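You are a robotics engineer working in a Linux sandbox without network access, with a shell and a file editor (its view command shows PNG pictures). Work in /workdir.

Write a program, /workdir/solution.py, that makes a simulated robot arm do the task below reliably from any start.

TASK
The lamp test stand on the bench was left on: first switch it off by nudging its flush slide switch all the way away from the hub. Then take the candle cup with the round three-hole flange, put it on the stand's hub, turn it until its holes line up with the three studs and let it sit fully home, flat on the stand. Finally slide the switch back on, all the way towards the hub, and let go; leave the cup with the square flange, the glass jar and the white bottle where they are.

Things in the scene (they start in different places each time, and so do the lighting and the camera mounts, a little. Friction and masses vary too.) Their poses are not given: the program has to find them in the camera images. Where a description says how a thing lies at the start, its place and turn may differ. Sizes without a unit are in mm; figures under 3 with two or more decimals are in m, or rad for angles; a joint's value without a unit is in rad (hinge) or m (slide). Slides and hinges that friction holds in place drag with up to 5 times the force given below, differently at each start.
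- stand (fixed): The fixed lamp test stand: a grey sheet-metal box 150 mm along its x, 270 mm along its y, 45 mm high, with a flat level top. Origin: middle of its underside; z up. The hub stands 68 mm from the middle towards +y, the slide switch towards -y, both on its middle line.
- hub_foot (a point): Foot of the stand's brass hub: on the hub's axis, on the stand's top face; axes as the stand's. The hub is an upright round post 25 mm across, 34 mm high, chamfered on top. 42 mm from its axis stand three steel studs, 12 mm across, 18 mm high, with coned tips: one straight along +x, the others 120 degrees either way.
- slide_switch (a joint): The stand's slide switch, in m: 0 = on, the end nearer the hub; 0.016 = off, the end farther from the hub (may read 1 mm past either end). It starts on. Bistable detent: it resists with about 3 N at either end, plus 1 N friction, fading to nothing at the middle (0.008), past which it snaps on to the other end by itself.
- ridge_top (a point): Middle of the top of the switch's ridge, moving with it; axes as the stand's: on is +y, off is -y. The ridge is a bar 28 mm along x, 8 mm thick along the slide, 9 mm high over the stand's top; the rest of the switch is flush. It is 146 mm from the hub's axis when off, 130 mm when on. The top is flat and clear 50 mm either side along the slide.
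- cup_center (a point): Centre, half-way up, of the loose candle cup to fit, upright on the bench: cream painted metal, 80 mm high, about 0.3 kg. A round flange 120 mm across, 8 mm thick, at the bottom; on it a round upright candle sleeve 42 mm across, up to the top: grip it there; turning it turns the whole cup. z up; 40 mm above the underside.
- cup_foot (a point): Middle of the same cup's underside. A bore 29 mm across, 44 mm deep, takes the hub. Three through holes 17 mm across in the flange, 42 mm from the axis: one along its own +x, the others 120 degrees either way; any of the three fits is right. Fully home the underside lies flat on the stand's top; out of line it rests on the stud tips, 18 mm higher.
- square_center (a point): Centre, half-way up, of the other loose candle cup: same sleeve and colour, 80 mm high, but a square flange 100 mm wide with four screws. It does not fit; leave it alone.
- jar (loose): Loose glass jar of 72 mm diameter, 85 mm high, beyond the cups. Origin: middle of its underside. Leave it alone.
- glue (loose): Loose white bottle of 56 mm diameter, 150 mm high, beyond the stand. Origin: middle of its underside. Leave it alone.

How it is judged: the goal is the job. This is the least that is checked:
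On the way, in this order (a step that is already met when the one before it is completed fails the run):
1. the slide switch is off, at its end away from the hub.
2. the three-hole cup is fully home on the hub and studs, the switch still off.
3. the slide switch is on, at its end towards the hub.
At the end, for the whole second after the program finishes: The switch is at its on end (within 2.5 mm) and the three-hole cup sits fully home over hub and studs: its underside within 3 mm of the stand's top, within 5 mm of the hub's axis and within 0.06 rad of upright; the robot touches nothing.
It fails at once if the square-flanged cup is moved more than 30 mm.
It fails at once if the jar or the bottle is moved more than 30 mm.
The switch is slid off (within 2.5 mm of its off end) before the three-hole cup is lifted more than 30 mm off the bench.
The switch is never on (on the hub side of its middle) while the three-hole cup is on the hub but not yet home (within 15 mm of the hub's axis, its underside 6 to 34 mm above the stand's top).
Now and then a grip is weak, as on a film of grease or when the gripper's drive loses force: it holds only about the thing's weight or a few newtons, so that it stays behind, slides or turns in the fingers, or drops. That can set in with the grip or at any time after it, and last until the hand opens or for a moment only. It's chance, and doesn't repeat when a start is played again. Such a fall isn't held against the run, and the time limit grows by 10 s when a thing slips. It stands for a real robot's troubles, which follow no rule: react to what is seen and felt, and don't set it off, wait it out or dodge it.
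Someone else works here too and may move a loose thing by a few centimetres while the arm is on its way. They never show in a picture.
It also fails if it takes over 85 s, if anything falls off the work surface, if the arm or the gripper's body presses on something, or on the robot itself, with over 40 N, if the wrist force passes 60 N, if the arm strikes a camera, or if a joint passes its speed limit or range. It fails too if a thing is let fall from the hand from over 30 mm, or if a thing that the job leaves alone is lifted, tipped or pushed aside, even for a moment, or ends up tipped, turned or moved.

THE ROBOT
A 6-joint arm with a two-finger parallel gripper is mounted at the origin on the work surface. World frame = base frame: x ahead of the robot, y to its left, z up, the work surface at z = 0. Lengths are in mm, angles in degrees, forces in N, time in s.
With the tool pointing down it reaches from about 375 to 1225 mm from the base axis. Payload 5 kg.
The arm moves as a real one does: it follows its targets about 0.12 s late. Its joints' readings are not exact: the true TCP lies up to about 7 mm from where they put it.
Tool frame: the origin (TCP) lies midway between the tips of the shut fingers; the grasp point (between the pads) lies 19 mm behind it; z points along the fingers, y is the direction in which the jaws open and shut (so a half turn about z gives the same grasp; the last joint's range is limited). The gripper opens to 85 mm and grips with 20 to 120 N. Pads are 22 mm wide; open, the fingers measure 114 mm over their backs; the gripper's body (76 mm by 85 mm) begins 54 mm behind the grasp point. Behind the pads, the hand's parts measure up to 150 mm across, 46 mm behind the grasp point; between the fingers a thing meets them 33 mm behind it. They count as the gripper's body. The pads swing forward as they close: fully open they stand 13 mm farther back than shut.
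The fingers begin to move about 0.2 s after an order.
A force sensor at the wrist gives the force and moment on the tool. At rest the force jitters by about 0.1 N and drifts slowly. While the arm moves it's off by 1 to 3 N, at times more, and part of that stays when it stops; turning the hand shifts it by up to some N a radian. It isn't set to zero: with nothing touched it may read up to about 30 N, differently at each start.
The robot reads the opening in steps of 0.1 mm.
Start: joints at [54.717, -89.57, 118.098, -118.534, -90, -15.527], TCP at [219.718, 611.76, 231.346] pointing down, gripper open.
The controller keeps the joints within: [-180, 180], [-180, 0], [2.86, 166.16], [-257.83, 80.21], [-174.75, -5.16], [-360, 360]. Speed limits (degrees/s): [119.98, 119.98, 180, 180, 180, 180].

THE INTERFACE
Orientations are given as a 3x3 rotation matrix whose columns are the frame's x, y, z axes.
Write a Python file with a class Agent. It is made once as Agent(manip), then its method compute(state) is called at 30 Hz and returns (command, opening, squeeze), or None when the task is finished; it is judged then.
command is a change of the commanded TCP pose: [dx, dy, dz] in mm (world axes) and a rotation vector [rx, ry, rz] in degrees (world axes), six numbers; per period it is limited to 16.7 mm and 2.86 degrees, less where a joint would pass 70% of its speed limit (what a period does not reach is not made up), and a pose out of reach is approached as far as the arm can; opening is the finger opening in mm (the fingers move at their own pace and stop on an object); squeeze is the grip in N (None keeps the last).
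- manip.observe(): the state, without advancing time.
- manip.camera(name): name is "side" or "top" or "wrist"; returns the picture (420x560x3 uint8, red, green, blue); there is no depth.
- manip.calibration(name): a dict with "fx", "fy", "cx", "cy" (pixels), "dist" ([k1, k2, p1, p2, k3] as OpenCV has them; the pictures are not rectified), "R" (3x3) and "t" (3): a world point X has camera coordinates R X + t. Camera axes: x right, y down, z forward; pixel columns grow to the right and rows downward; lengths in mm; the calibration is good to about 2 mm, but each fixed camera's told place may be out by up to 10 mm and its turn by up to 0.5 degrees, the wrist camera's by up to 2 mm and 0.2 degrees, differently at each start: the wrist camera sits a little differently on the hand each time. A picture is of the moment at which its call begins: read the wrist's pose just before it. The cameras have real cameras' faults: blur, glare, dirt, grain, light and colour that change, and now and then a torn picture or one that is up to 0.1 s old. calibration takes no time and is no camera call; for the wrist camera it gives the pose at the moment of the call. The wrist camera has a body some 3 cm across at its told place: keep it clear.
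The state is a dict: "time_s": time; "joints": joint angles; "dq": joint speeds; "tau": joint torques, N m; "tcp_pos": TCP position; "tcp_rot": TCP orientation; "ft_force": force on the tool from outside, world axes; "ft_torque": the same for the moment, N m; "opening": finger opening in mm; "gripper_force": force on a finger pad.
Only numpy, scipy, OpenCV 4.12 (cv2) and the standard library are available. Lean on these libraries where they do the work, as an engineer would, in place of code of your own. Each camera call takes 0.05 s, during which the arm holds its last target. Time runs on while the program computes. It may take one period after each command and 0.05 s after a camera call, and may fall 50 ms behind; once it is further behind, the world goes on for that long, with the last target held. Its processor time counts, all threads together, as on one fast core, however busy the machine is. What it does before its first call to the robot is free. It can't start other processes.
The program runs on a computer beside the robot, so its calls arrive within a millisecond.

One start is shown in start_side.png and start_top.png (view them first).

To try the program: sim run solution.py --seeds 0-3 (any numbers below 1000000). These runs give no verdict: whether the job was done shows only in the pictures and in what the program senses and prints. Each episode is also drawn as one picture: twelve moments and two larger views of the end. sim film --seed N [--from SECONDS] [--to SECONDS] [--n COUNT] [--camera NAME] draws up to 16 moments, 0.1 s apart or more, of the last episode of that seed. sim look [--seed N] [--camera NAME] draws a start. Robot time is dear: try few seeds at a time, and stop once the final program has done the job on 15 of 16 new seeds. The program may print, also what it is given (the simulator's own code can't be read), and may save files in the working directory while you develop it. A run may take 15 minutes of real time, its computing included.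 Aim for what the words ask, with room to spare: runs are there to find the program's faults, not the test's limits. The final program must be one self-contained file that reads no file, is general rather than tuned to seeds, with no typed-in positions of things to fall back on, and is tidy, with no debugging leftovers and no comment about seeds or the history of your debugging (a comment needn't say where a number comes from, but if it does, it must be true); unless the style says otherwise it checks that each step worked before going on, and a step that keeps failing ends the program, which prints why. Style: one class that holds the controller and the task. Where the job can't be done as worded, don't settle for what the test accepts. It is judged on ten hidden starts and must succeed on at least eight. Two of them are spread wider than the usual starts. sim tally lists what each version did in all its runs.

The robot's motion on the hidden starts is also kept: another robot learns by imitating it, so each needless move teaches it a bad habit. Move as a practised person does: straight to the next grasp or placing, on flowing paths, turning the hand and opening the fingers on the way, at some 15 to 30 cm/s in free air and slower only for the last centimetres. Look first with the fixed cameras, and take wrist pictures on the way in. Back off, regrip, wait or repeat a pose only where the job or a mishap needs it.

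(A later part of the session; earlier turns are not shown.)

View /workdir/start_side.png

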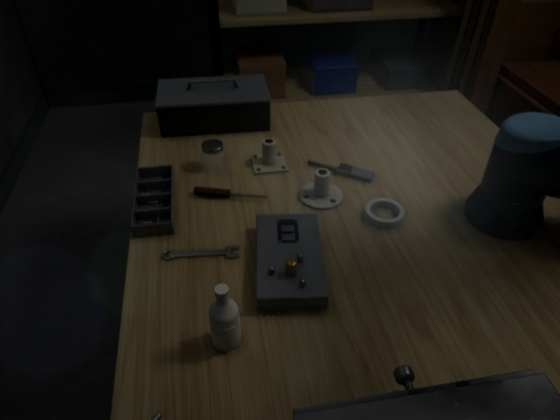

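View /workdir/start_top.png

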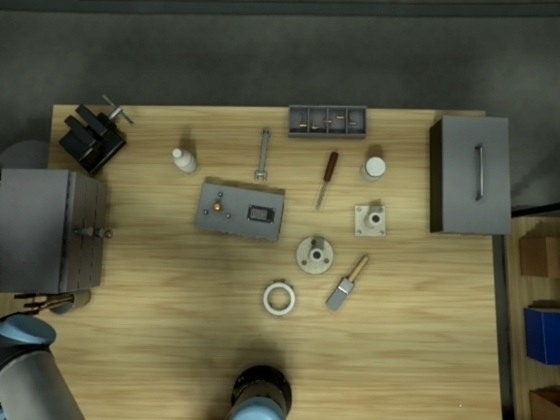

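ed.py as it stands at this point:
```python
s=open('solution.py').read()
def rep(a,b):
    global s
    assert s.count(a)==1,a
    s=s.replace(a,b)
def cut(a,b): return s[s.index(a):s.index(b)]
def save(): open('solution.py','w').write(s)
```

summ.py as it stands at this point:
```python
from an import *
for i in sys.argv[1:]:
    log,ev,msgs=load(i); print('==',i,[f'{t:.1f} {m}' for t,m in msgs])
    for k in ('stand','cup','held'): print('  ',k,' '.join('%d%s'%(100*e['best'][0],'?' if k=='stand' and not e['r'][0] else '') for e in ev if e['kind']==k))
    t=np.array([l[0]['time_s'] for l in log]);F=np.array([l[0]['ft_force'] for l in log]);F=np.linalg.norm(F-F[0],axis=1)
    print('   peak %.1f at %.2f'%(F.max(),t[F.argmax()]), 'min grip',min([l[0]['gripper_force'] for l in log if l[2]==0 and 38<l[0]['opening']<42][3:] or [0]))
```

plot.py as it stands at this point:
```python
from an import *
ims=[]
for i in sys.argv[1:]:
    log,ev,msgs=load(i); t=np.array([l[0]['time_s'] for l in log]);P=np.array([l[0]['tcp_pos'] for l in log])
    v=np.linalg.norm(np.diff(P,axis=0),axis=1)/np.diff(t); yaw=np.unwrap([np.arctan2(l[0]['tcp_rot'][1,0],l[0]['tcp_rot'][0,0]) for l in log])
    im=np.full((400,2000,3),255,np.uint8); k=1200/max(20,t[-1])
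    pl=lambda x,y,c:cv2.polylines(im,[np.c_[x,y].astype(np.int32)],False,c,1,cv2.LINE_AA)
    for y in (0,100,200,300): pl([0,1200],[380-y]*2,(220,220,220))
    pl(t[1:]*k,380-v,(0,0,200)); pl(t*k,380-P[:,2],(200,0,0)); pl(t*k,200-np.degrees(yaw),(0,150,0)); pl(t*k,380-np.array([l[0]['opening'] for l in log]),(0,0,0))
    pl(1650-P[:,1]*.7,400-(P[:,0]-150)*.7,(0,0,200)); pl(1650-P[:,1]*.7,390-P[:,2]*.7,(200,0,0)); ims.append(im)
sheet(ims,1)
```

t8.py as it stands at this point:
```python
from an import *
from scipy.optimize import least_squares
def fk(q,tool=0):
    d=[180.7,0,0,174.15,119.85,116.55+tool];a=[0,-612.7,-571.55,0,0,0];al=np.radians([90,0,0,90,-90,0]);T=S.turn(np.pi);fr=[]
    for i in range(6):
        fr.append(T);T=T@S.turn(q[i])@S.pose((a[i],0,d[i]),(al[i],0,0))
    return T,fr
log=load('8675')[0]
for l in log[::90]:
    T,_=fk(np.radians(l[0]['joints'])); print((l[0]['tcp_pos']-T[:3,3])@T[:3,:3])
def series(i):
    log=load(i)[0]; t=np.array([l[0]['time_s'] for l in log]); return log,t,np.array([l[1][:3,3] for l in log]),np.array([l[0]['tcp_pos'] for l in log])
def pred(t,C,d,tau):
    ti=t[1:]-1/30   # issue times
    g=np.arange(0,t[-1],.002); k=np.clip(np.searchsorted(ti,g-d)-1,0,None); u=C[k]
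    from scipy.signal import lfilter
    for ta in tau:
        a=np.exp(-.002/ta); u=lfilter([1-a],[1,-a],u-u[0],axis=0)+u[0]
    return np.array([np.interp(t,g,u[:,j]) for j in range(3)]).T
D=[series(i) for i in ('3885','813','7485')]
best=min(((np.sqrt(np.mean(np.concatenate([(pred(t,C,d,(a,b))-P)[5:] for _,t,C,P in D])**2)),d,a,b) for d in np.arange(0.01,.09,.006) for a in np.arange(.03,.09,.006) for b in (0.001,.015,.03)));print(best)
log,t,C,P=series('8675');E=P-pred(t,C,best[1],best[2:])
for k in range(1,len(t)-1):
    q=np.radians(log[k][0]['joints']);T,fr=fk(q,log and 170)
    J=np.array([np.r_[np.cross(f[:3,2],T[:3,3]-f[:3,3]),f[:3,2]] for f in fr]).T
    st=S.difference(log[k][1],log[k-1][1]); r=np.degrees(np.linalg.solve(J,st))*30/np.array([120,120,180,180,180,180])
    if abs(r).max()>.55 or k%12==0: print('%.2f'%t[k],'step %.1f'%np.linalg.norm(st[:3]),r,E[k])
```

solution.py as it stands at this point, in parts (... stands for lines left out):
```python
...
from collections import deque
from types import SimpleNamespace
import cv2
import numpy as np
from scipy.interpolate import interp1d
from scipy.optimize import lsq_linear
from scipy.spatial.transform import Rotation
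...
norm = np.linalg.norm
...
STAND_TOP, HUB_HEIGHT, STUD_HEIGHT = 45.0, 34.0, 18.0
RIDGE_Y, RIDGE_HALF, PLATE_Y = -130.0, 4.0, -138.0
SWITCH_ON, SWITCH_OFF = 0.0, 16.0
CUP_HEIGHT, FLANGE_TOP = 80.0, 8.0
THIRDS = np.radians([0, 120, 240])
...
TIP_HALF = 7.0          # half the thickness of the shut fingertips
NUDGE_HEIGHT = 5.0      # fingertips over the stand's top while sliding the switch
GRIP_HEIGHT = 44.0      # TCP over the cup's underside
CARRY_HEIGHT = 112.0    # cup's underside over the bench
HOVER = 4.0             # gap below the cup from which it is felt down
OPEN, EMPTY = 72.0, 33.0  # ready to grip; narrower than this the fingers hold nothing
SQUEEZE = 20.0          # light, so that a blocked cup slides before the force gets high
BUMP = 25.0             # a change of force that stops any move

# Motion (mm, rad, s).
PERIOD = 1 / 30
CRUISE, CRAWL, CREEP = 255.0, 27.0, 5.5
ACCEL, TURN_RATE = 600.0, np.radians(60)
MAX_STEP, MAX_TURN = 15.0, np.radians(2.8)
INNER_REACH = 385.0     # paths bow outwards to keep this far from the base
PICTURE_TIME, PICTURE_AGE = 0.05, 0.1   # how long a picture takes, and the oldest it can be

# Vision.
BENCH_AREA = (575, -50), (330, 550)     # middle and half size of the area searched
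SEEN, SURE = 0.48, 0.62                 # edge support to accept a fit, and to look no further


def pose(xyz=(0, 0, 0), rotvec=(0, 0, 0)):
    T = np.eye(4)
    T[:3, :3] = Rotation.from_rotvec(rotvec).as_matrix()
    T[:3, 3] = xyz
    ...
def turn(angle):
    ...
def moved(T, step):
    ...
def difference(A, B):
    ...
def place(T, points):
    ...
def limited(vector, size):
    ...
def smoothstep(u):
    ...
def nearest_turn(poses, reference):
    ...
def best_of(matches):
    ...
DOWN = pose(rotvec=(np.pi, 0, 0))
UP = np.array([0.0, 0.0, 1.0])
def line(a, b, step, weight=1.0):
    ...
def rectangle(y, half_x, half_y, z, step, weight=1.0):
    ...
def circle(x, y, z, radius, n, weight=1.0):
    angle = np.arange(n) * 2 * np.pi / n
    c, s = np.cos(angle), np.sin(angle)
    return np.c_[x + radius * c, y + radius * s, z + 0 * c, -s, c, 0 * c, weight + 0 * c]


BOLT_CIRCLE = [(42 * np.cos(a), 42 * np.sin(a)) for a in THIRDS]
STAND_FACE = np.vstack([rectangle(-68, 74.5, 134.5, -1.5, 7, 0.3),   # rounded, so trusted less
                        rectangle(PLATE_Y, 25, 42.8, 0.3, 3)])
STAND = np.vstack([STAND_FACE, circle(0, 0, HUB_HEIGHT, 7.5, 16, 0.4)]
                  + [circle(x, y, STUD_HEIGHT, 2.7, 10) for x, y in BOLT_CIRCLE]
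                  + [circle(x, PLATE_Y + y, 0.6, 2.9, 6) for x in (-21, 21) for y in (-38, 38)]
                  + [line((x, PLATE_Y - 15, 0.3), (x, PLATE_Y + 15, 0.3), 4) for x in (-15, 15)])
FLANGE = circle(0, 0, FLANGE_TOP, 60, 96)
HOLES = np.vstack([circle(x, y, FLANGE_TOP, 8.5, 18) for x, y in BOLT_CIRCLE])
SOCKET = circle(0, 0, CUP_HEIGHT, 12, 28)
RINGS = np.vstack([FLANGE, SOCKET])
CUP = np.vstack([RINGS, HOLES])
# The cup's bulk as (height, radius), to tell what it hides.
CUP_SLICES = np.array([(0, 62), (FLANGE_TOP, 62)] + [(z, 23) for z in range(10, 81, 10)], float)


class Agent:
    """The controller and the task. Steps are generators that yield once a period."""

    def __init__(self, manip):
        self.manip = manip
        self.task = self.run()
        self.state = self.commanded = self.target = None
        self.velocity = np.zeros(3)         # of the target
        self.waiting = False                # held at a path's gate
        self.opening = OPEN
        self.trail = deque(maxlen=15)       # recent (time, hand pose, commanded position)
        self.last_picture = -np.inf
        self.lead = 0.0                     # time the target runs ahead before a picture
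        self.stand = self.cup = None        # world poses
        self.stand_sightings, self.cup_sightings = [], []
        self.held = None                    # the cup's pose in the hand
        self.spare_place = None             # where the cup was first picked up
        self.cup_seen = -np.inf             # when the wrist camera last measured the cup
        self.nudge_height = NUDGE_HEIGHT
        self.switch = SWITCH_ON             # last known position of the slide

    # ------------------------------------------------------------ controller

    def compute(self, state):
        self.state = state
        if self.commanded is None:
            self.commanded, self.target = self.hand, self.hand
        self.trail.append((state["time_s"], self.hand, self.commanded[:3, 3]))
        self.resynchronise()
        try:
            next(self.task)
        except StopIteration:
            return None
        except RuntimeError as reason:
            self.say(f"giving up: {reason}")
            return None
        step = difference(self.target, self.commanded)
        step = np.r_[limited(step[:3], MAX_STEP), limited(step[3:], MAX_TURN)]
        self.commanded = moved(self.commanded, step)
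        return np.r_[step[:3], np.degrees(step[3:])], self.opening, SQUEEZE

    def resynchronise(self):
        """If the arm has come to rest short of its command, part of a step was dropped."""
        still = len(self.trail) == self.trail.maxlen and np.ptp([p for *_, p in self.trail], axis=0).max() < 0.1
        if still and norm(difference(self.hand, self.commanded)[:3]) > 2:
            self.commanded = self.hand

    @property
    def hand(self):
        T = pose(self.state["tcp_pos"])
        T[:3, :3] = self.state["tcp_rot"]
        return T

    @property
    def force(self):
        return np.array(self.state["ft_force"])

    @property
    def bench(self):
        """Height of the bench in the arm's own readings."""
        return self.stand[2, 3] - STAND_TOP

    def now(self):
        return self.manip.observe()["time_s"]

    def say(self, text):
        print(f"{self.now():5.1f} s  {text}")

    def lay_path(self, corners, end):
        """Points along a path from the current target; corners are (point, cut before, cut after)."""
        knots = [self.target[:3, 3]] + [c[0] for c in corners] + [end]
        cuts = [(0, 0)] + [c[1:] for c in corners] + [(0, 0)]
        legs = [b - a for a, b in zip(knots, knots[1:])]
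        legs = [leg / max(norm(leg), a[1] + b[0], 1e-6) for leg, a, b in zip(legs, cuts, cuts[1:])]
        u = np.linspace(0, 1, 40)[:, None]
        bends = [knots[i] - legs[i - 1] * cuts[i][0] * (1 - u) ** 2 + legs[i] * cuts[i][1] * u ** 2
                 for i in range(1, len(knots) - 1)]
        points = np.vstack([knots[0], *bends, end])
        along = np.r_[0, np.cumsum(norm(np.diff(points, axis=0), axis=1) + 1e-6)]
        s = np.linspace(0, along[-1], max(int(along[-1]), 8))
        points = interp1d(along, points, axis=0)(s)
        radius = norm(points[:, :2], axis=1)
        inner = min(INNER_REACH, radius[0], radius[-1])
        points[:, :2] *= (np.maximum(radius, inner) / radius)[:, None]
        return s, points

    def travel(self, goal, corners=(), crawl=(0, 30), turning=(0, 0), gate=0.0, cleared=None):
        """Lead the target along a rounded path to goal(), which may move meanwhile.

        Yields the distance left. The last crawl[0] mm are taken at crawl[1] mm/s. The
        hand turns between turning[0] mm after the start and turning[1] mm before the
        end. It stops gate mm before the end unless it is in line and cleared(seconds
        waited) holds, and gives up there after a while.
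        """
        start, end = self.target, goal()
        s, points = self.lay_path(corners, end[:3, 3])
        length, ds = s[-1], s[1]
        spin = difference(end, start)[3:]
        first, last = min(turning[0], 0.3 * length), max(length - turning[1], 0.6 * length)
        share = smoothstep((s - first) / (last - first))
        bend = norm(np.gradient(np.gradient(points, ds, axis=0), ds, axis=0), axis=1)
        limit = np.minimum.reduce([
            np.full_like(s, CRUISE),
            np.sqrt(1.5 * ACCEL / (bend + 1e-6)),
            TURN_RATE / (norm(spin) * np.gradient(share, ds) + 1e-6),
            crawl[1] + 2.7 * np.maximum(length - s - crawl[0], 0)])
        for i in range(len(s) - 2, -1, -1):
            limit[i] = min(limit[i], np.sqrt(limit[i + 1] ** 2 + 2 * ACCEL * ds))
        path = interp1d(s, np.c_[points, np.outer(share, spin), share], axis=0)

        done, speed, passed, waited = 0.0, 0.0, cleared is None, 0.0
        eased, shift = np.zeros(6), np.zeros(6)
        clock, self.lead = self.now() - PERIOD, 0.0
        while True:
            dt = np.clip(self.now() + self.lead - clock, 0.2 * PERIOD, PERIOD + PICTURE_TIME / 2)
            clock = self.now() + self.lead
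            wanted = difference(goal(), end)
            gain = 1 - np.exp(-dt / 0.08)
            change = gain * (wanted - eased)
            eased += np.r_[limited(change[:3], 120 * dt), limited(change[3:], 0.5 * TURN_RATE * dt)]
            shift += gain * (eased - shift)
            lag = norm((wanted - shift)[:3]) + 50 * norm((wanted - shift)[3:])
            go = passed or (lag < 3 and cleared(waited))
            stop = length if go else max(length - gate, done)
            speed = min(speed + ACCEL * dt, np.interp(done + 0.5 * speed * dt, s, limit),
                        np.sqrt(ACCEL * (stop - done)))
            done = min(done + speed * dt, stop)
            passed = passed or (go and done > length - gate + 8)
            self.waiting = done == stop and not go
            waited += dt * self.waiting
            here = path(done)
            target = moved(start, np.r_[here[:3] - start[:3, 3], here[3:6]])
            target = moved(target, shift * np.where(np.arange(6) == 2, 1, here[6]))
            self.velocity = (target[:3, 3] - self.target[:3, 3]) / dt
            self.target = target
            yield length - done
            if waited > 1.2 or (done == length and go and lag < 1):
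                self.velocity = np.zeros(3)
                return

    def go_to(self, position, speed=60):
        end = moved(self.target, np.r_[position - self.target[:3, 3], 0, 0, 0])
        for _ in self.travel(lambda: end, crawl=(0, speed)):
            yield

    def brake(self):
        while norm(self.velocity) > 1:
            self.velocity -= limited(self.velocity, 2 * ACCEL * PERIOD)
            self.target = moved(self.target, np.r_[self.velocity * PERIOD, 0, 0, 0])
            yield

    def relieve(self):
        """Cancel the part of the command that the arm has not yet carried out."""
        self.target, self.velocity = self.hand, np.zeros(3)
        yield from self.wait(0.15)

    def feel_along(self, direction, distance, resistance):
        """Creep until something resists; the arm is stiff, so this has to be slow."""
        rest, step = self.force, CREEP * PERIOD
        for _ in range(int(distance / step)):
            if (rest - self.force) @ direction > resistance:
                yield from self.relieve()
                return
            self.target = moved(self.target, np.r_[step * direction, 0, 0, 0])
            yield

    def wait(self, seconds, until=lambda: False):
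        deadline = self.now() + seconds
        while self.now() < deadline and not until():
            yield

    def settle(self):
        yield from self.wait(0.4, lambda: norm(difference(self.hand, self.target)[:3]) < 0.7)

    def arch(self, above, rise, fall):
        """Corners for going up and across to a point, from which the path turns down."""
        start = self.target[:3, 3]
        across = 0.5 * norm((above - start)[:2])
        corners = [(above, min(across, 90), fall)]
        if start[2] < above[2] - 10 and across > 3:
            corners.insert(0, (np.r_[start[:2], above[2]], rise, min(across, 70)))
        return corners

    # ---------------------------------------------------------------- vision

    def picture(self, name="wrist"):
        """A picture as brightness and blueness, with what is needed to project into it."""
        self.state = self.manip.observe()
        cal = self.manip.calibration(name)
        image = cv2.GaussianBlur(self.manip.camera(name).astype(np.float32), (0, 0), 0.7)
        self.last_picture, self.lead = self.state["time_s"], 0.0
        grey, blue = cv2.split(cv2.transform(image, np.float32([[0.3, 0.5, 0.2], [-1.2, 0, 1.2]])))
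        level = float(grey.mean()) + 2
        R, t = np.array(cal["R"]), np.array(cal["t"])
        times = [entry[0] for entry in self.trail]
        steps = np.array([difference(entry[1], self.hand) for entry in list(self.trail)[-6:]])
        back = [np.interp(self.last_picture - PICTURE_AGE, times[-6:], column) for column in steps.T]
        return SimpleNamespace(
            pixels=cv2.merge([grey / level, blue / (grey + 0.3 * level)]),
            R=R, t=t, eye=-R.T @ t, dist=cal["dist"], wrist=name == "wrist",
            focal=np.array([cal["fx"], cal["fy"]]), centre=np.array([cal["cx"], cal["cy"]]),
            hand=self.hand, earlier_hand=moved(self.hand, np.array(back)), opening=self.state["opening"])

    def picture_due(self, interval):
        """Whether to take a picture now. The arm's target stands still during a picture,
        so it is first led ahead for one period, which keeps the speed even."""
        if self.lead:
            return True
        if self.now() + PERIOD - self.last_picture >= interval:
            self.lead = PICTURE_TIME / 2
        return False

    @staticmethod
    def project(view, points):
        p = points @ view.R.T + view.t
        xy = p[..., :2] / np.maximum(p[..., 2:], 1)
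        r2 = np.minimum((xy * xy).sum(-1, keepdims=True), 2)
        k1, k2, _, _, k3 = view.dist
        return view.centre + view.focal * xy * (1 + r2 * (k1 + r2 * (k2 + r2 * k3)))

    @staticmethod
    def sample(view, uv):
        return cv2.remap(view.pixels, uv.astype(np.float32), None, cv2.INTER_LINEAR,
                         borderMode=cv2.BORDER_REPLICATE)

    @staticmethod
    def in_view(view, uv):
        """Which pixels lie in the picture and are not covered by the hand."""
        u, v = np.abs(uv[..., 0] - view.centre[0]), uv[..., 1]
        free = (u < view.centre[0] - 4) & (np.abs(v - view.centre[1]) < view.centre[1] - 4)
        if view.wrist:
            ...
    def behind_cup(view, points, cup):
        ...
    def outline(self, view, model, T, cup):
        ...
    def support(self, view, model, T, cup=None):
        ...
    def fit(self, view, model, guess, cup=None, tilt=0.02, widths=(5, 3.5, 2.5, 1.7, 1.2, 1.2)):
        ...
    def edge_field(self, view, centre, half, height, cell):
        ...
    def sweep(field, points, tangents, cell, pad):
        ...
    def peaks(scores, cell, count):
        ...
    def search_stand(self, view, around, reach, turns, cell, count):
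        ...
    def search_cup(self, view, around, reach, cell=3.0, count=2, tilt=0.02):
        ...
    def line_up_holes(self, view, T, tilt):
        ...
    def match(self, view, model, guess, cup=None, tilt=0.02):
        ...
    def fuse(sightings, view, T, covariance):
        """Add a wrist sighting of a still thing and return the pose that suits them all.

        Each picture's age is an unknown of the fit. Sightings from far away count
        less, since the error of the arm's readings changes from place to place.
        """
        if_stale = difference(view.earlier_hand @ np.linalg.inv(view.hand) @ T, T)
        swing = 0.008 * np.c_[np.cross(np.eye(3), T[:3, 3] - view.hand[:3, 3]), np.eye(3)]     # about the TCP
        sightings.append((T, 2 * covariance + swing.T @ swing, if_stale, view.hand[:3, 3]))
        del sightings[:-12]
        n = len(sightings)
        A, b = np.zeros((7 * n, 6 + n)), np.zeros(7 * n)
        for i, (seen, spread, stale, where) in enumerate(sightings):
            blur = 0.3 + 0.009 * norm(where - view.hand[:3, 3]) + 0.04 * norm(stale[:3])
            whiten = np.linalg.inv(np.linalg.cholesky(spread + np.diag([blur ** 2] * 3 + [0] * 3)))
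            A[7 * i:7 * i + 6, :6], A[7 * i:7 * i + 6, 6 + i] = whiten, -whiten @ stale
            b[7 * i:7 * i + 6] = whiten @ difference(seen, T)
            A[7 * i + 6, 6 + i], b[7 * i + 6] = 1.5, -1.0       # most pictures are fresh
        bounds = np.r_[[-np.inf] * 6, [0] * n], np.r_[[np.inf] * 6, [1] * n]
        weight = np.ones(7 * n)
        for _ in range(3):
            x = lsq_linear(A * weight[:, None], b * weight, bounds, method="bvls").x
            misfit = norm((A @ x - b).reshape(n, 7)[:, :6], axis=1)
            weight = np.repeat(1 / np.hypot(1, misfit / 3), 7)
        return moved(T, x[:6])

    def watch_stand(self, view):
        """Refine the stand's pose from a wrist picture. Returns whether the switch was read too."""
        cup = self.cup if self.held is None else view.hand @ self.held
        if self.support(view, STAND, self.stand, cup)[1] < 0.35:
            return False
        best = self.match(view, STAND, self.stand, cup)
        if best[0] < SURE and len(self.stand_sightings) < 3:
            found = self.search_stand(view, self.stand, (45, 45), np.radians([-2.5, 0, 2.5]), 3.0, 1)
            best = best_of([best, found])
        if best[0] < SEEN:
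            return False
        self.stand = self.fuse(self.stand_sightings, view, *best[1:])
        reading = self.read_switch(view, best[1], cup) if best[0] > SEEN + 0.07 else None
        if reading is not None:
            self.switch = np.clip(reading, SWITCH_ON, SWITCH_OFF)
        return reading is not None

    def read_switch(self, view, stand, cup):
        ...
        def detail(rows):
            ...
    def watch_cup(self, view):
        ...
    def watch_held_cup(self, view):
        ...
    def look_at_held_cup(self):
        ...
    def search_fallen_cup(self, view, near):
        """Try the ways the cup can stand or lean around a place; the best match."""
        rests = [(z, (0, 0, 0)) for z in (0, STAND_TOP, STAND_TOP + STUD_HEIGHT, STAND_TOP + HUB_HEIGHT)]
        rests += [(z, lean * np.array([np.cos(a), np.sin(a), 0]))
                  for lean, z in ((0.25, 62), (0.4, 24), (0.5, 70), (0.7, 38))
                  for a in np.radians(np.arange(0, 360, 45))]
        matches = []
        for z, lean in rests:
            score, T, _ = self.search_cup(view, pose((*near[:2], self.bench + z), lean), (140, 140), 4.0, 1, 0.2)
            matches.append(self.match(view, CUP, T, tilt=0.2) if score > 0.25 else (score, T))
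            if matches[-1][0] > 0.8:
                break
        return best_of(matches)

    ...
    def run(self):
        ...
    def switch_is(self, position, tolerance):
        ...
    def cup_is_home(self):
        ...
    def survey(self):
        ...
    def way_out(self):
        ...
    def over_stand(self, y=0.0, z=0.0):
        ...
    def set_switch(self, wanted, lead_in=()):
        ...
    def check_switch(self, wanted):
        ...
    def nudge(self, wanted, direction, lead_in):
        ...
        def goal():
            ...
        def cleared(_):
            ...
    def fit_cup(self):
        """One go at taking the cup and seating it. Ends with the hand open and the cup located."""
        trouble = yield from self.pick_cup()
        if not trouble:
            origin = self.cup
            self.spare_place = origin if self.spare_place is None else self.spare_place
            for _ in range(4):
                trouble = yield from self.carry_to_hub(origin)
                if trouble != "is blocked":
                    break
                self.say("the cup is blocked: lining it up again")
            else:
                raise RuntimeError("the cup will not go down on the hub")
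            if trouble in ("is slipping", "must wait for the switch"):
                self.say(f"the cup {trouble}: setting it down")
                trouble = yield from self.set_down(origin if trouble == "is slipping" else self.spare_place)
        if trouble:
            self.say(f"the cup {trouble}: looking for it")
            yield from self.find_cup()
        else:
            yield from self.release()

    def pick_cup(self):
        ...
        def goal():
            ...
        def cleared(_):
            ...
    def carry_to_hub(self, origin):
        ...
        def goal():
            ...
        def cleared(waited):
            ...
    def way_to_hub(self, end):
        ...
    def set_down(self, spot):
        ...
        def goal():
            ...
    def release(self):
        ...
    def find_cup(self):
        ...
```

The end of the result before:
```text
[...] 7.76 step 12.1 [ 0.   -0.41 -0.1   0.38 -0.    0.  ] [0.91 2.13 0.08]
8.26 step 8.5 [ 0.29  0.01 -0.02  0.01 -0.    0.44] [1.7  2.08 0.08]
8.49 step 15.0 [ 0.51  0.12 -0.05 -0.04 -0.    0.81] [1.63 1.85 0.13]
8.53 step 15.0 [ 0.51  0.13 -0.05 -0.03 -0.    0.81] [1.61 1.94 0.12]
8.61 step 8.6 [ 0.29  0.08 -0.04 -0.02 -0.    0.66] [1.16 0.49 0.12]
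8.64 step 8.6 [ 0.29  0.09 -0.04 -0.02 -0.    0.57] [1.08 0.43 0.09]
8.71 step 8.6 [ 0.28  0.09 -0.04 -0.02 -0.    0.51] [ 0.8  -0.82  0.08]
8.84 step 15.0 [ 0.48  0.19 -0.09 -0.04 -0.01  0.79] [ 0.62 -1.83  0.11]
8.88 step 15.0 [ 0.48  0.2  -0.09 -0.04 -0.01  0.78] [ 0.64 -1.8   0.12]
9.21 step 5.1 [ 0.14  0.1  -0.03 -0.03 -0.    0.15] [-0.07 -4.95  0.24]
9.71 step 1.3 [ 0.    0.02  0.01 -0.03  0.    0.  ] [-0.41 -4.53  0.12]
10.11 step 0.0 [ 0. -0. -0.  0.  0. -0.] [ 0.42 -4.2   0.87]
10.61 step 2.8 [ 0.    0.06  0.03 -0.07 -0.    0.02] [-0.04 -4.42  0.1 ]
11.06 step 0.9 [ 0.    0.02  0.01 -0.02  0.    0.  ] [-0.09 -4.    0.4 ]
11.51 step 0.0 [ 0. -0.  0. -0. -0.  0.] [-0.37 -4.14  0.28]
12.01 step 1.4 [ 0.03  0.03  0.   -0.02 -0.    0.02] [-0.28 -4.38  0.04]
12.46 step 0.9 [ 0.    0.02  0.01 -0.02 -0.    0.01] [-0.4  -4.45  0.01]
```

```bash
cd /workdir; python3 - <<'E'
import ed
from ed import *
rep("""        self.commanded = moved(self.commanded, step)
""","""        step /= max(1.0, (np.abs(self.joint_steps(step)) / MAX_JOINT_STEP).max())
        self.commanded = moved(self.commanded, step)
""")
rep("    def resynchronise(self):",'''    def joint_steps(self, step):
        """The joint motion that a step of the TCP takes."""
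        frame, columns = turn(np.pi), []
        for angle, (length, offset, twist) in zip(np.radians(self.state["joints"]), LINKS):
            axis = frame[:3, 2]
            columns.append(np.r_[np.cross(axis, self.state["tcp_pos"] - frame[:3, 3]), axis])
            frame = frame @ turn(angle) @ pose((length, 0, offset), (np.radians(twist), 0, 0))
        return np.linalg.solve(np.transpose(columns), step)

    def resynchronise(self):''')
rep("# Motion (mm, rad, s).\n","""# Arm: Denavit-Hartenberg length, offset (mm) and twist (degrees) of each link.
LINKS = ((0, 180.7, 90), (-612.7, 0, 0), (-571.55, 0, 0), (0, 174.15, 90), (0, 119.85, -90), (0, 116.55, 0))

# Motion (mm, rad, s).
""")
rep("INNER_REACH = 385.0","# The robot silently drops what takes a joint past 70% of its speed limit, so steps stay below that.\nMAX_JOINT_STEP = 0.62 * PERIOD * np.radians([120, 120, 180, 180, 180, 180])\nINNER_REACH = 385.0")
rep("600.0, np.radians(60)","600.0, np.radians(55)")
rep("deque(maxlen=15)","deque(maxlen=10)")
rep("self.commanded)[:3]) > 2:","self.commanded)[:3]) > 1.5:")
rep('''                self.say("the cup is blocked: lining it up again")
''','''                self.say("the cup is blocked: lining it up again")
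                yield from self.wait(0.3)
''')
rep('''        best = self.match(view, STAND, self.stand, cup)
''','''        best, stale = self.match(view, STAND, self.stand, cup), self.if_stale(view, self.stand)
        for age in (1 / 3, 2 / 3, 1):
            if best[0] < CRISP and norm(stale[:3]) > 3:
                best = best_of([best, self.match(view, STAND, moved(self.stand, -age * stale), cup)])
''')
rep('''    @staticmethod
    def fuse(sightings, view, T, covariance):''','''    @staticmethod
    def if_stale(view, T):
        """The correction to a pose seen in a wrist picture, should that be as old as it can be."""
        return difference(view.earlier_hand @ np.linalg.inv(view.hand) @ T, T)

    def fuse(self, sightings, view, T, covariance):''')
rep("        if_stale = difference(view.earlier_hand @ np.linalg.inv(view.hand) @ T, T)\n","")
rep("swing, if_stale, view","swing, self.if_stale(view, T), view")
rep("SEEN, SURE = 0.48, 0.62                 # edge support to accept a fit, and to look no further","SEEN, SURE, CRISP = 0.48, 0.62, 0.78    # edge support of a usable, a good and a very good fit")
rep("matches[-1][0] > 0.8:","matches[-1][0] > CRISP:")
save()
E
awk 'length>120' solution.py
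cat > t9.py <<'E'
exec(open('t8.py').read().split("log=load('8675')")[0])
src=open('t8.py').read(); exec(src[src.index('def series'):src.index('D=[')])
for i in sys.argv[1:]:
    log,t,C,P=series(i);E=np.linalg.norm(P-pred(t,C,.046,(.06,.03)),axis=1)[5:]; print(i,'track err max %.2f'%E.max(),'cpu max %.0f ms'%(1e3*max(l[3] for l in log[1:])))
E
cat solution.py hook.py > dev.py; sim run dev.py --seeds 215 | tee out.txt; sim run dev.py --seeds 7 | tee -a out.txt; ids=$(awk '$1=="id"{print $2}' out.txt); python3 t9.py $ids; python3 summ.py $ids; python3 plot.py $ids
```

View /workdir/v.png

```text
seed 215: ran (17.27 s, 0.39 s of it while the program computed)
  peaks (forces smoothed over 0.04 s; joint_speed as a share of its limit): {'wrist_N': 8.91, 'joint_speed': 0.55}; upsets: ['candle_cup was moved 25 mm at 3.2 s']
  printed:
    id 8675
      4.9 s  the switch is off: seen at 15.8 mm
     12.3 s  the cup is home
     15.4 s  the switch is on: seen at 0.2 mm
     16.0 s  done
seed 215 drawn, picture: /workdir/pics/film_48_215.png
1 run
seed 7: ran (18.54 s, 0.34 s of it while the program computed)
  peaks (forces smoothed over 0.04 s; joint_speed as a share of its limit): {'wrist_N': 8.63, 'joint_speed': 0.5}
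  printed:
    id 8089
      5.3 s  the switch is off: seen at 15.2 mm
     13.5 s  the cup is home
     16.6 s  the switch is on: seen at 1.0 mm
     17.2 s  done
seed 7 drawn, picture: /workdir/pics/film_49_7.png
1 run
8675 track err max 0.73 cpu max 55 ms
8089 track err max 0.59 cpu max 59 ms
== 8675 ['4.9 the switch is off: seen at 15.8 mm', '12.3 the cup is home', '15.4 the switch is on: seen at 0.2 mm', '16.0 done']
   stand 84? 87? 92 88 88 90 94 85 83 90 93 89 88 87 94
   cup 96 96 96 96 98
   held 97 97 93 90 94 96 97 97 98
   peak 11.3 at 15.47 min grip 0.0
== 8089 ['5.3 the switch is off: seen at 15.2 mm', '13.5 the cup is home', '16.6 the switch is on: seen at 1.0 mm', '17.2 done']
   stand 83 85 85 85 87 95 84? 91 93 87 85 90 94
   cup 96 89 93 94 95 98
   held 95 93 85 84 85 92 96 97 95 98
   peak 11.4 at 16.06 min grip 0.0
```

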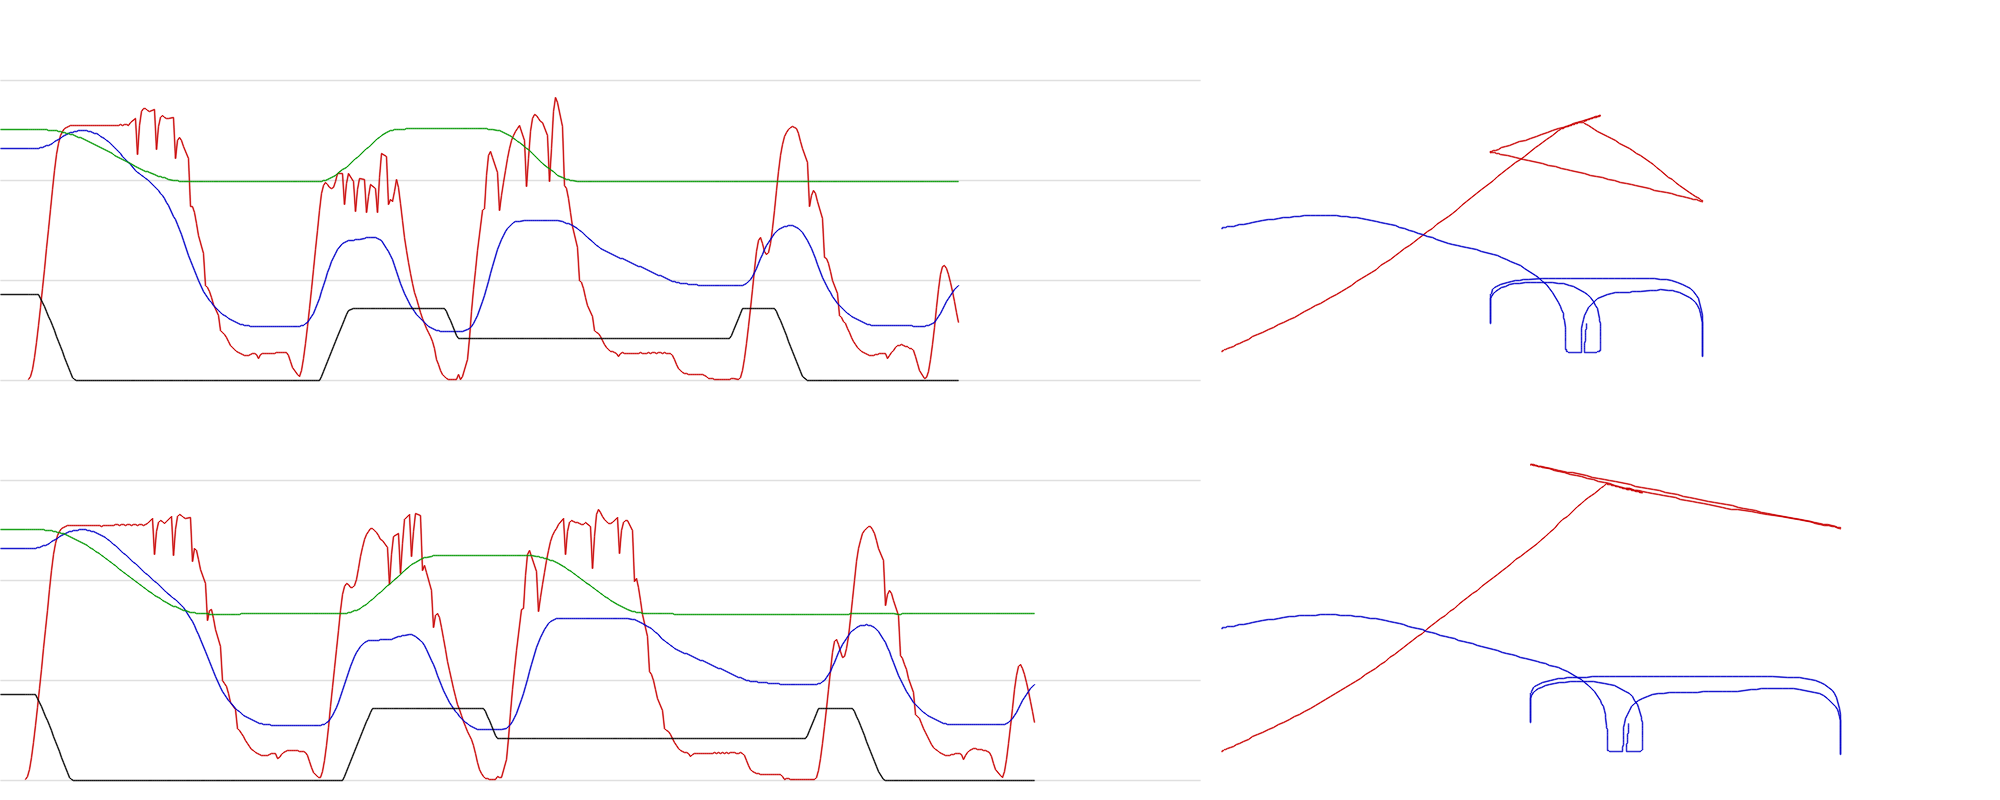

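```bash
cd /workdir; sim run solution.py --seeds 300-307 | grep -v drawn; sim run solution.py --seeds 308-315 | grep -v drawn; python3 -c "
import cv2,glob,numpy as np
fs=sorted(glob.glob('pics/film_*_3[01][0-9].png'),key=lambda f:f[-7:])
o=[]
for f in fs:
    im=cv2.imread(f); a=im[675:,:600]; b=cv2.resize(im[450:675,900:],(600,450)); x=cv2.resize(np.hstack([a,b]),None,fx=.55,fy=.55,interpolation=cv2.INTER_AREA); cv2.putText(x,f[-7:-4],(5,40),0,.8,(0,0,255),2); o.append(x)
while len(o)%3:o.append(o[0]*0)
cv2.imwrite('v.png',np.vstack([np.hstack(o[i:i+3]) for i in range(0,len(o),3)]))"; sim tally | tail -8
```

View /workdir/v.png

```text
seed 300: ran (23.23 s, 0.32 s of it while the program computed)
  peaks (forces smoothed over 0.04 s; joint_speed as a share of its limit): {'wrist_N': 5.74, 'joint_speed': 0.31}; upsets: ['candle_cup was moved 15 mm at 3.7 s']
  printed:
      5.0 s  the switch is off: seen at 15.8 mm
      8.1 s  the cup is slipping: setting it down
      8.2 s  the cup has slipped out: looking for it
     10.9 s  the cup is slipping: setting it down
     11.1 s  the cup has slipped out: looking for it
     18.2 s  the cup is home
     21.3 s  the switch is on: seen at 0.5 mm
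     21.9 s  done
seed 301: ran (18.39 s, 0.36 s of it while the program computed)
  peaks (forces smoothed over 0.04 s; joint_speed as a share of its limit): {'wrist_N': 6.73, 'joint_speed': 0.3}; upsets: ['candle_cup was moved 23 mm at 6.4 s']
  printed:
      5.4 s  the switch is off: seen at 15.8 mm
     13.4 s  the cup is home
     16.5 s  the switch is on: seen at 0.2 mm
     17.1 s  done
seed 302: ran (18.66 s, 0.31 s of it while the program computed)
  peaks (forces smoothed over 0.04 s; joint_speed as a share of its limit): {'wrist_N': 9.71, 'joint_speed': 0.28}; upsets: ['candle_cup was moved 35 mm at 6.1 s']
  printed:
      4.7 s  the switch is off: seen at 15.0 mm
     13.7 s  the cup is home
     16.8 s  the switch is on: seen at 0.0 mm
     17.4 s  done
seed 303: ran (17.04 s, 0.33 s of it while the program computed)
  peaks (forces smoothed over 0.04 s; joint_speed as a share of its limit): {'wrist_N': 10.16, 'joint_speed': 0.31}
  printed:
      5.0 s  the switch is off: seen at 15.8 mm
     12.0 s  the cup is home
     15.1 s  the switch is on: seen at 0.2 mm
     15.7 s  done
seed 304: ran (18.78 s, 0.3 s of it while the program computed)
  peaks (forces smoothed over 0.04 s; joint_speed as a share of its limit): {'wrist_N': 5.68, 'joint_speed': 0.29}
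  printed:
      5.2 s  the switch is off: seen at 15.5 mm
     13.8 s  the cup is home
     16.9 s  the switch is on: seen at 0.8 mm
     17.5 s  done
seed 305: ran (17.2 s, 0.4 s of it while the program computed)
  peaks (forces smoothed over 0.04 s; joint_speed as a share of its limit): {'wrist_N': 13.26, 'joint_speed': 0.31}; upsets: ['candle_cup was moved 32 mm at 2.9 s']
  printed:
      4.8 s  the switch is off: seen at 15.2 mm
     12.1 s  the cup is home
     15.3 s  the switch is on: seen at 0.5 mm
     15.9 s  done
seed 306: ran (17.9 s, 0.27 s of it while the program computed)
  peaks (forces smoothed over 0.04 s; joint_speed as a share of its limit): {'wrist_N': 7.69, 'joint_speed': 0.54}; upsets: ['candle_cup was moved 31 mm at 5.4 s']
  printed:
      4.7 s  the switch is off: seen at 15.2 mm
     12.9 s  the cup is home
     16.0 s  the switch is on: seen at 1.0 mm
     16.6 s  done
seed 307: ran (19.36 s, 0.33 s of it while the program computed)
  peaks (forces smoothed over 0.04 s; joint_speed as a share of its limit): {'wrist_N': 16.05, 'joint_speed': 0.28}
  printed:
      5.0 s  the switch is off: seen at 15.8 mm
     13.2 s  the cup is home
     17.5 s  the switch is on: seen at 0.2 mm
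     18.1 s  done
8 run
seed 308: ran (18.62 s, 0.28 s of it while the program computed)
  peaks (forces smoothed over 0.04 s; joint_speed as a share of its limit): {'wrist_N': 7.56, 'joint_speed': 0.32}; upsets: ['candle_cup was moved 21 mm at 6.2 s']
  printed:
      5.2 s  the switch is off: seen at 15.8 mm
     13.6 s  the cup is home
     16.7 s  the switch is on: seen at 0.2 mm
     17.3 s  done
seed 309: ran (18.62 s, 0.3 s of it while the program computed)
  peaks (forces smoothed over 0.04 s; joint_speed as a share of its limit): {'wrist_N': 6.0, 'joint_speed': 0.48}
  printed:
      5.1 s  the switch is off: seen at 15.8 mm
     13.6 s  the cup is home
     16.7 s  the switch is on: seen at 0.5 mm
     17.3 s  done
seed 310: ran (18.87 s, 0.37 s of it while the program computed)
  peaks (forces smoothed over 0.04 s; joint_speed as a share of its limit): {'wrist_N': 6.1, 'joint_speed': 0.24}
  printed:
      4.6 s  the switch is off: seen at 16.0 mm
     13.9 s  the cup is home
     17.0 s  the switch is on: seen at 0.0 mm
     17.6 s  done
seed 311: ran (17.57 s, 0.38 s of it while the program computed)
  peaks (forces smoothed over 0.04 s; joint_speed as a share of its limit): {'wrist_N': 11.71, 'joint_speed': 0.29}
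  printed:
      4.5 s  the switch is off: seen at 15.8 mm
     12.6 s  the cup is home
     15.7 s  the switch is on: seen at 0.2 mm
     16.3 s  done
seed 312: ran (18.07 s, 0.28 s of it while the program computed)
  peaks (forces smoothed over 0.04 s; joint_speed as a share of its limit): {'wrist_N': 11.87, 'joint_speed': 0.25}; upsets: ['candle_cup was moved 31 mm at 6.4 s']
  printed:
      5.3 s  the switch is off: seen at 15.2 mm
     13.1 s  the cup is home
     16.2 s  the switch is on: seen at 0.0 mm
     16.8 s  done
seed 313: ran (18.08 s, 0.3 s of it while the program computed)
  peaks (forces smoothed over 0.04 s; joint_speed as a share of its limit): {'wrist_N': 7.33, 'joint_speed': 0.52}; upsets: ['candle_cup was moved 16 mm at 4.8 s']
  printed:
      5.1 s  the switch is off: seen at 15.2 mm
     13.0 s  the cup is home
     16.2 s  the switch is on: seen at 0.8 mm
     16.8 s  done
seed 314: ran (18.75 s, 0.3 s of it while the program computed)
  peaks (forces smoothed over 0.04 s; joint_speed as a share of its limit): {'wrist_N': 8.75, 'joint_speed': 0.27}; upsets: ['candle_cup was moved 18 mm at 6.5 s']
  printed:
      5.1 s  the switch is off: seen at 15.8 mm
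     13.8 s  the cup is home
     16.9 s  the switch is on: seen at 0.2 mm
     17.4 s  done
seed 315: ran (19.4 s, 0.28 s of it while the program computed)
  peaks (forces smoothed over 0.04 s; joint_speed as a share of its limit): {'wrist_N': 11.53, 'joint_speed': 0.27}
  printed:
      4.6 s  the switch is off: seen at 15.8 mm
     14.3 s  the cup is home
     17.5 s  the switch is on: seen at 0.5 mm
     18.1 s  done
8 run
version 13, i4.py: 1 runs, on seeds 9; peak wrist force 10 N, highest fall 16 mm, largest shift of a thing to be left alone 1 mm
version 14, i5.py: 1 runs, on seeds 14; peak wrist force 11 N, highest fall 0 mm, largest shift of a thing to be left alone 0 mm
version 15, i3.py: 1 runs, on seeds 15; peak wrist force 6 N, highest fall 2 mm, largest shift of a thing to be left alone 0 mm
version 16, i1.py: 1 runs, on seeds 16; peak wrist force 45 N, highest fall 0 mm, largest shift of a thing to be left alone 0 mm
version 17, solution.py: 16 runs, on seeds 200-215; peak wrist force 31 N, highest fall 0 mm, largest shift of a thing to be left alone 0 mm
version 18, dev.py: 1 runs, on seeds 215; peak wrist force 32 N, highest fall 0 mm, largest shift of a thing to be left alone 0 mm
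version 19, dev.py: 2 runs, on seeds 7,215; peak wrist force 9 N, highest fall 0 mm, largest shift of a thing to be left alone 0 mm
version 20, solution.py as it stands: 16 runs, on seeds 300-315; peak wrist force 16 N, highest fall 0 mm, largest shift of a thing to be left alone 0 mm
```

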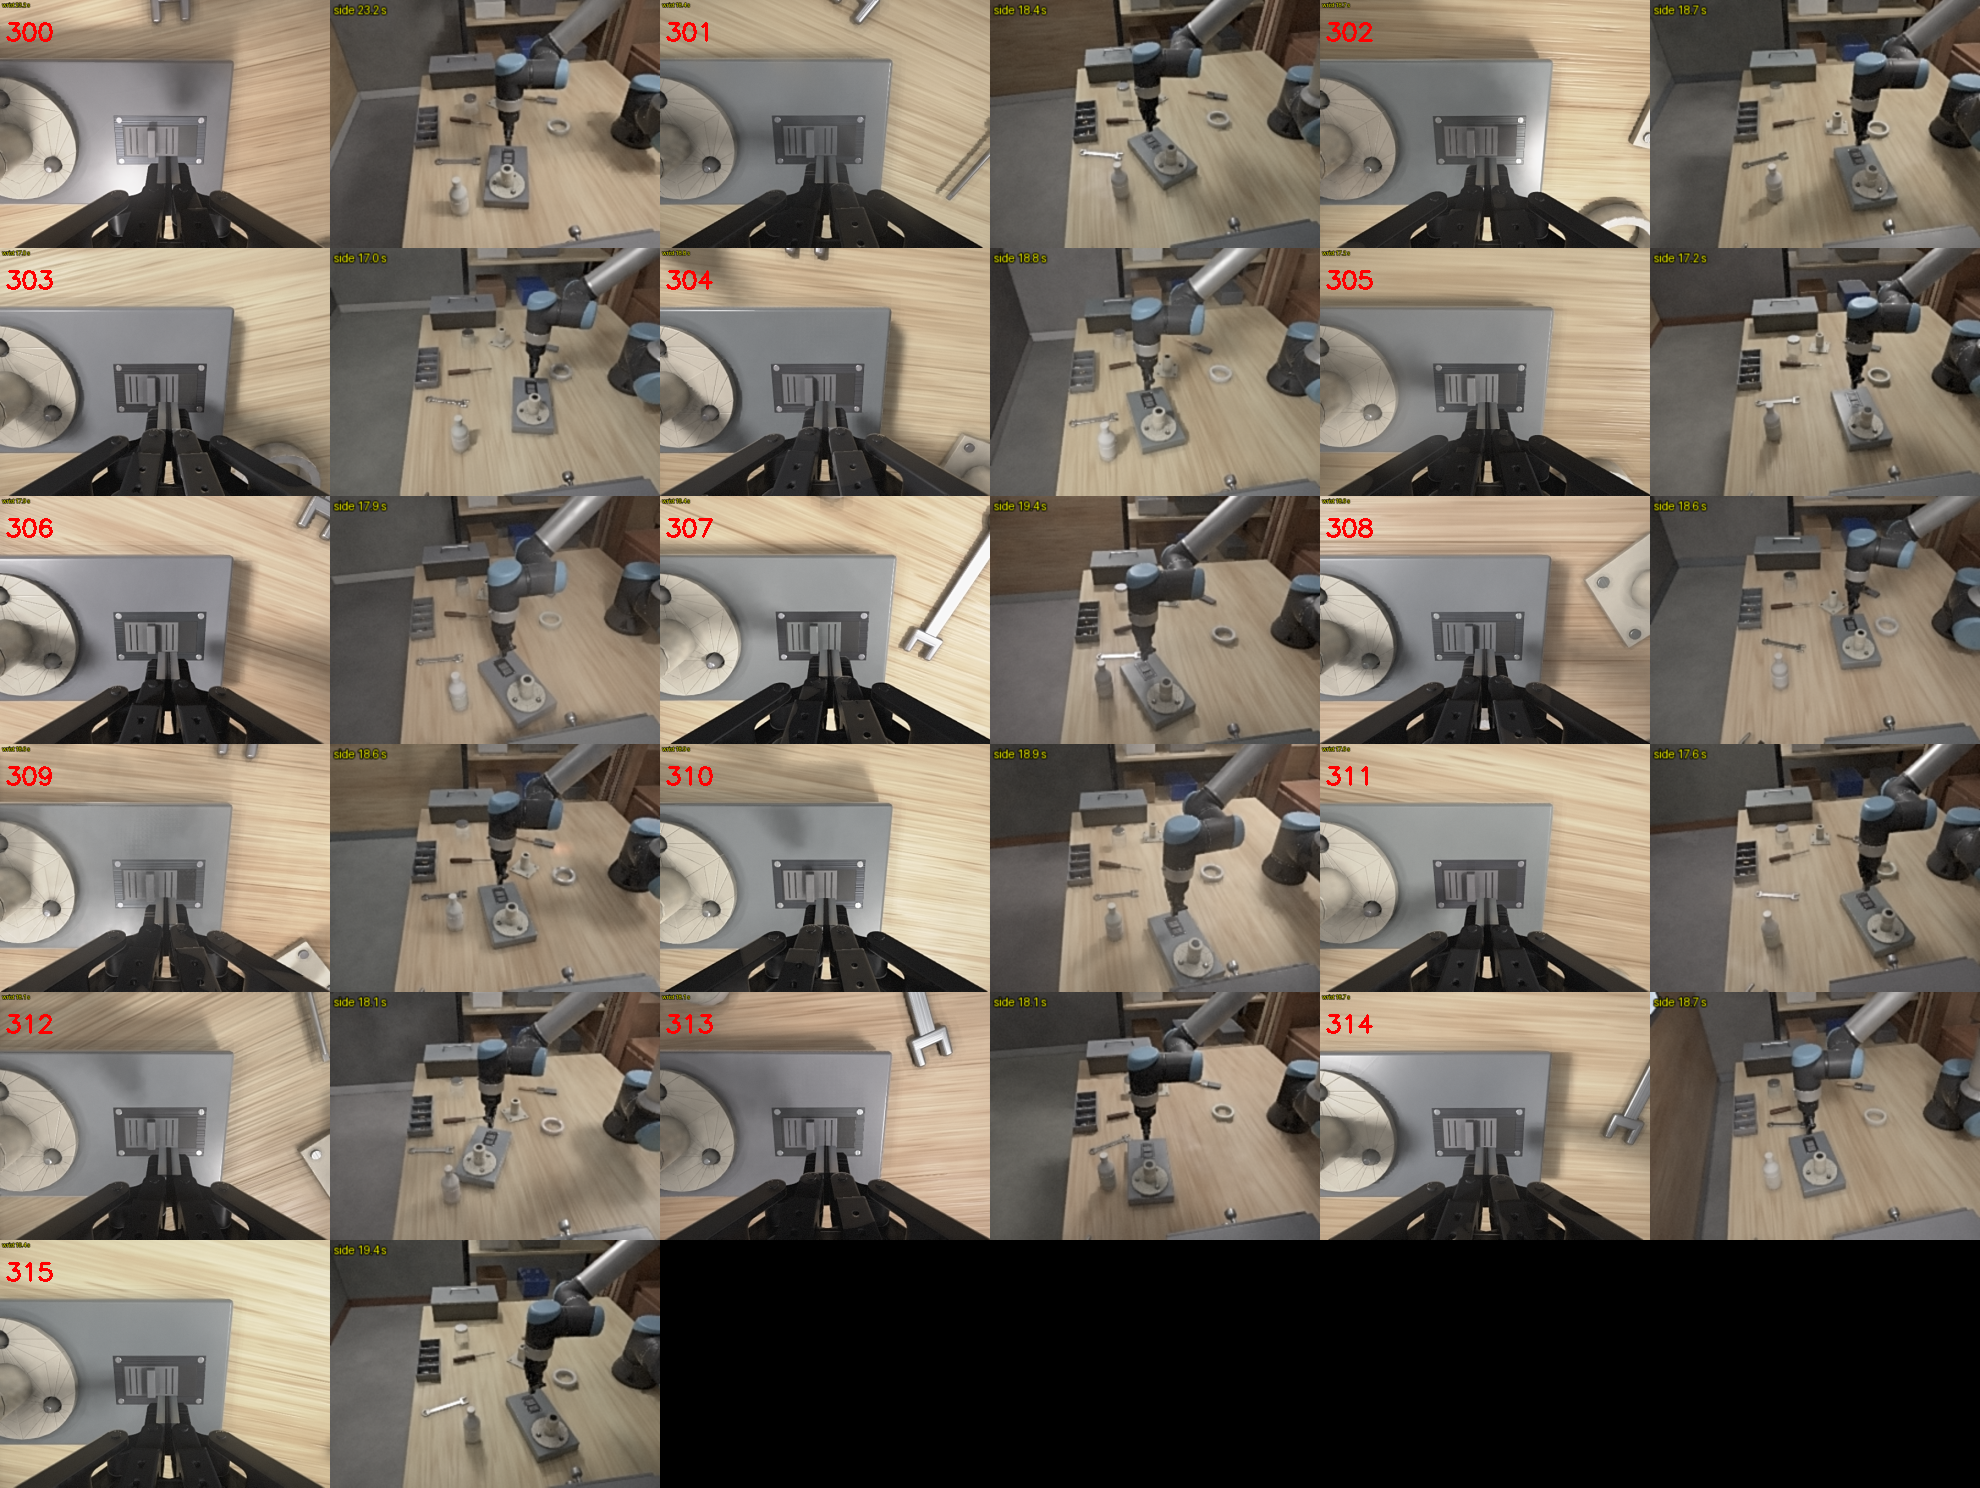

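```bash
cd /workdir; grep -nEi 'debug|seed|pickle|open\(|self\.sw\b|self\.bl\b|TODO' solution.py; grep -c '^class ' solution.py; wc -l solution.py; sim tally | grep -E 'version ([2-9]|1[0-2]),'
```

```text
1
963 solution.py
version 9, i4.py: 1 runs, on seeds 13; peak wrist force 6 N, highest fall 40 mm, largest shift of a thing to be left alone 1 mm
version 10, i1.py: 1 runs, on seeds 10; peak wrist force 10 N, highest fall 0 mm, largest shift of a thing to be left alone 0 mm
version 11, i2.py: 1 runs, on seeds 11; peak wrist force 10 N, highest fall 31 mm, largest shift of a thing to be left alone 0 mm
version 12, i3.py: 1 runs, on seeds 12; peak wrist force 8 N, highest fall 18 mm, largest shift of a thing to be left alone 0 mm
```

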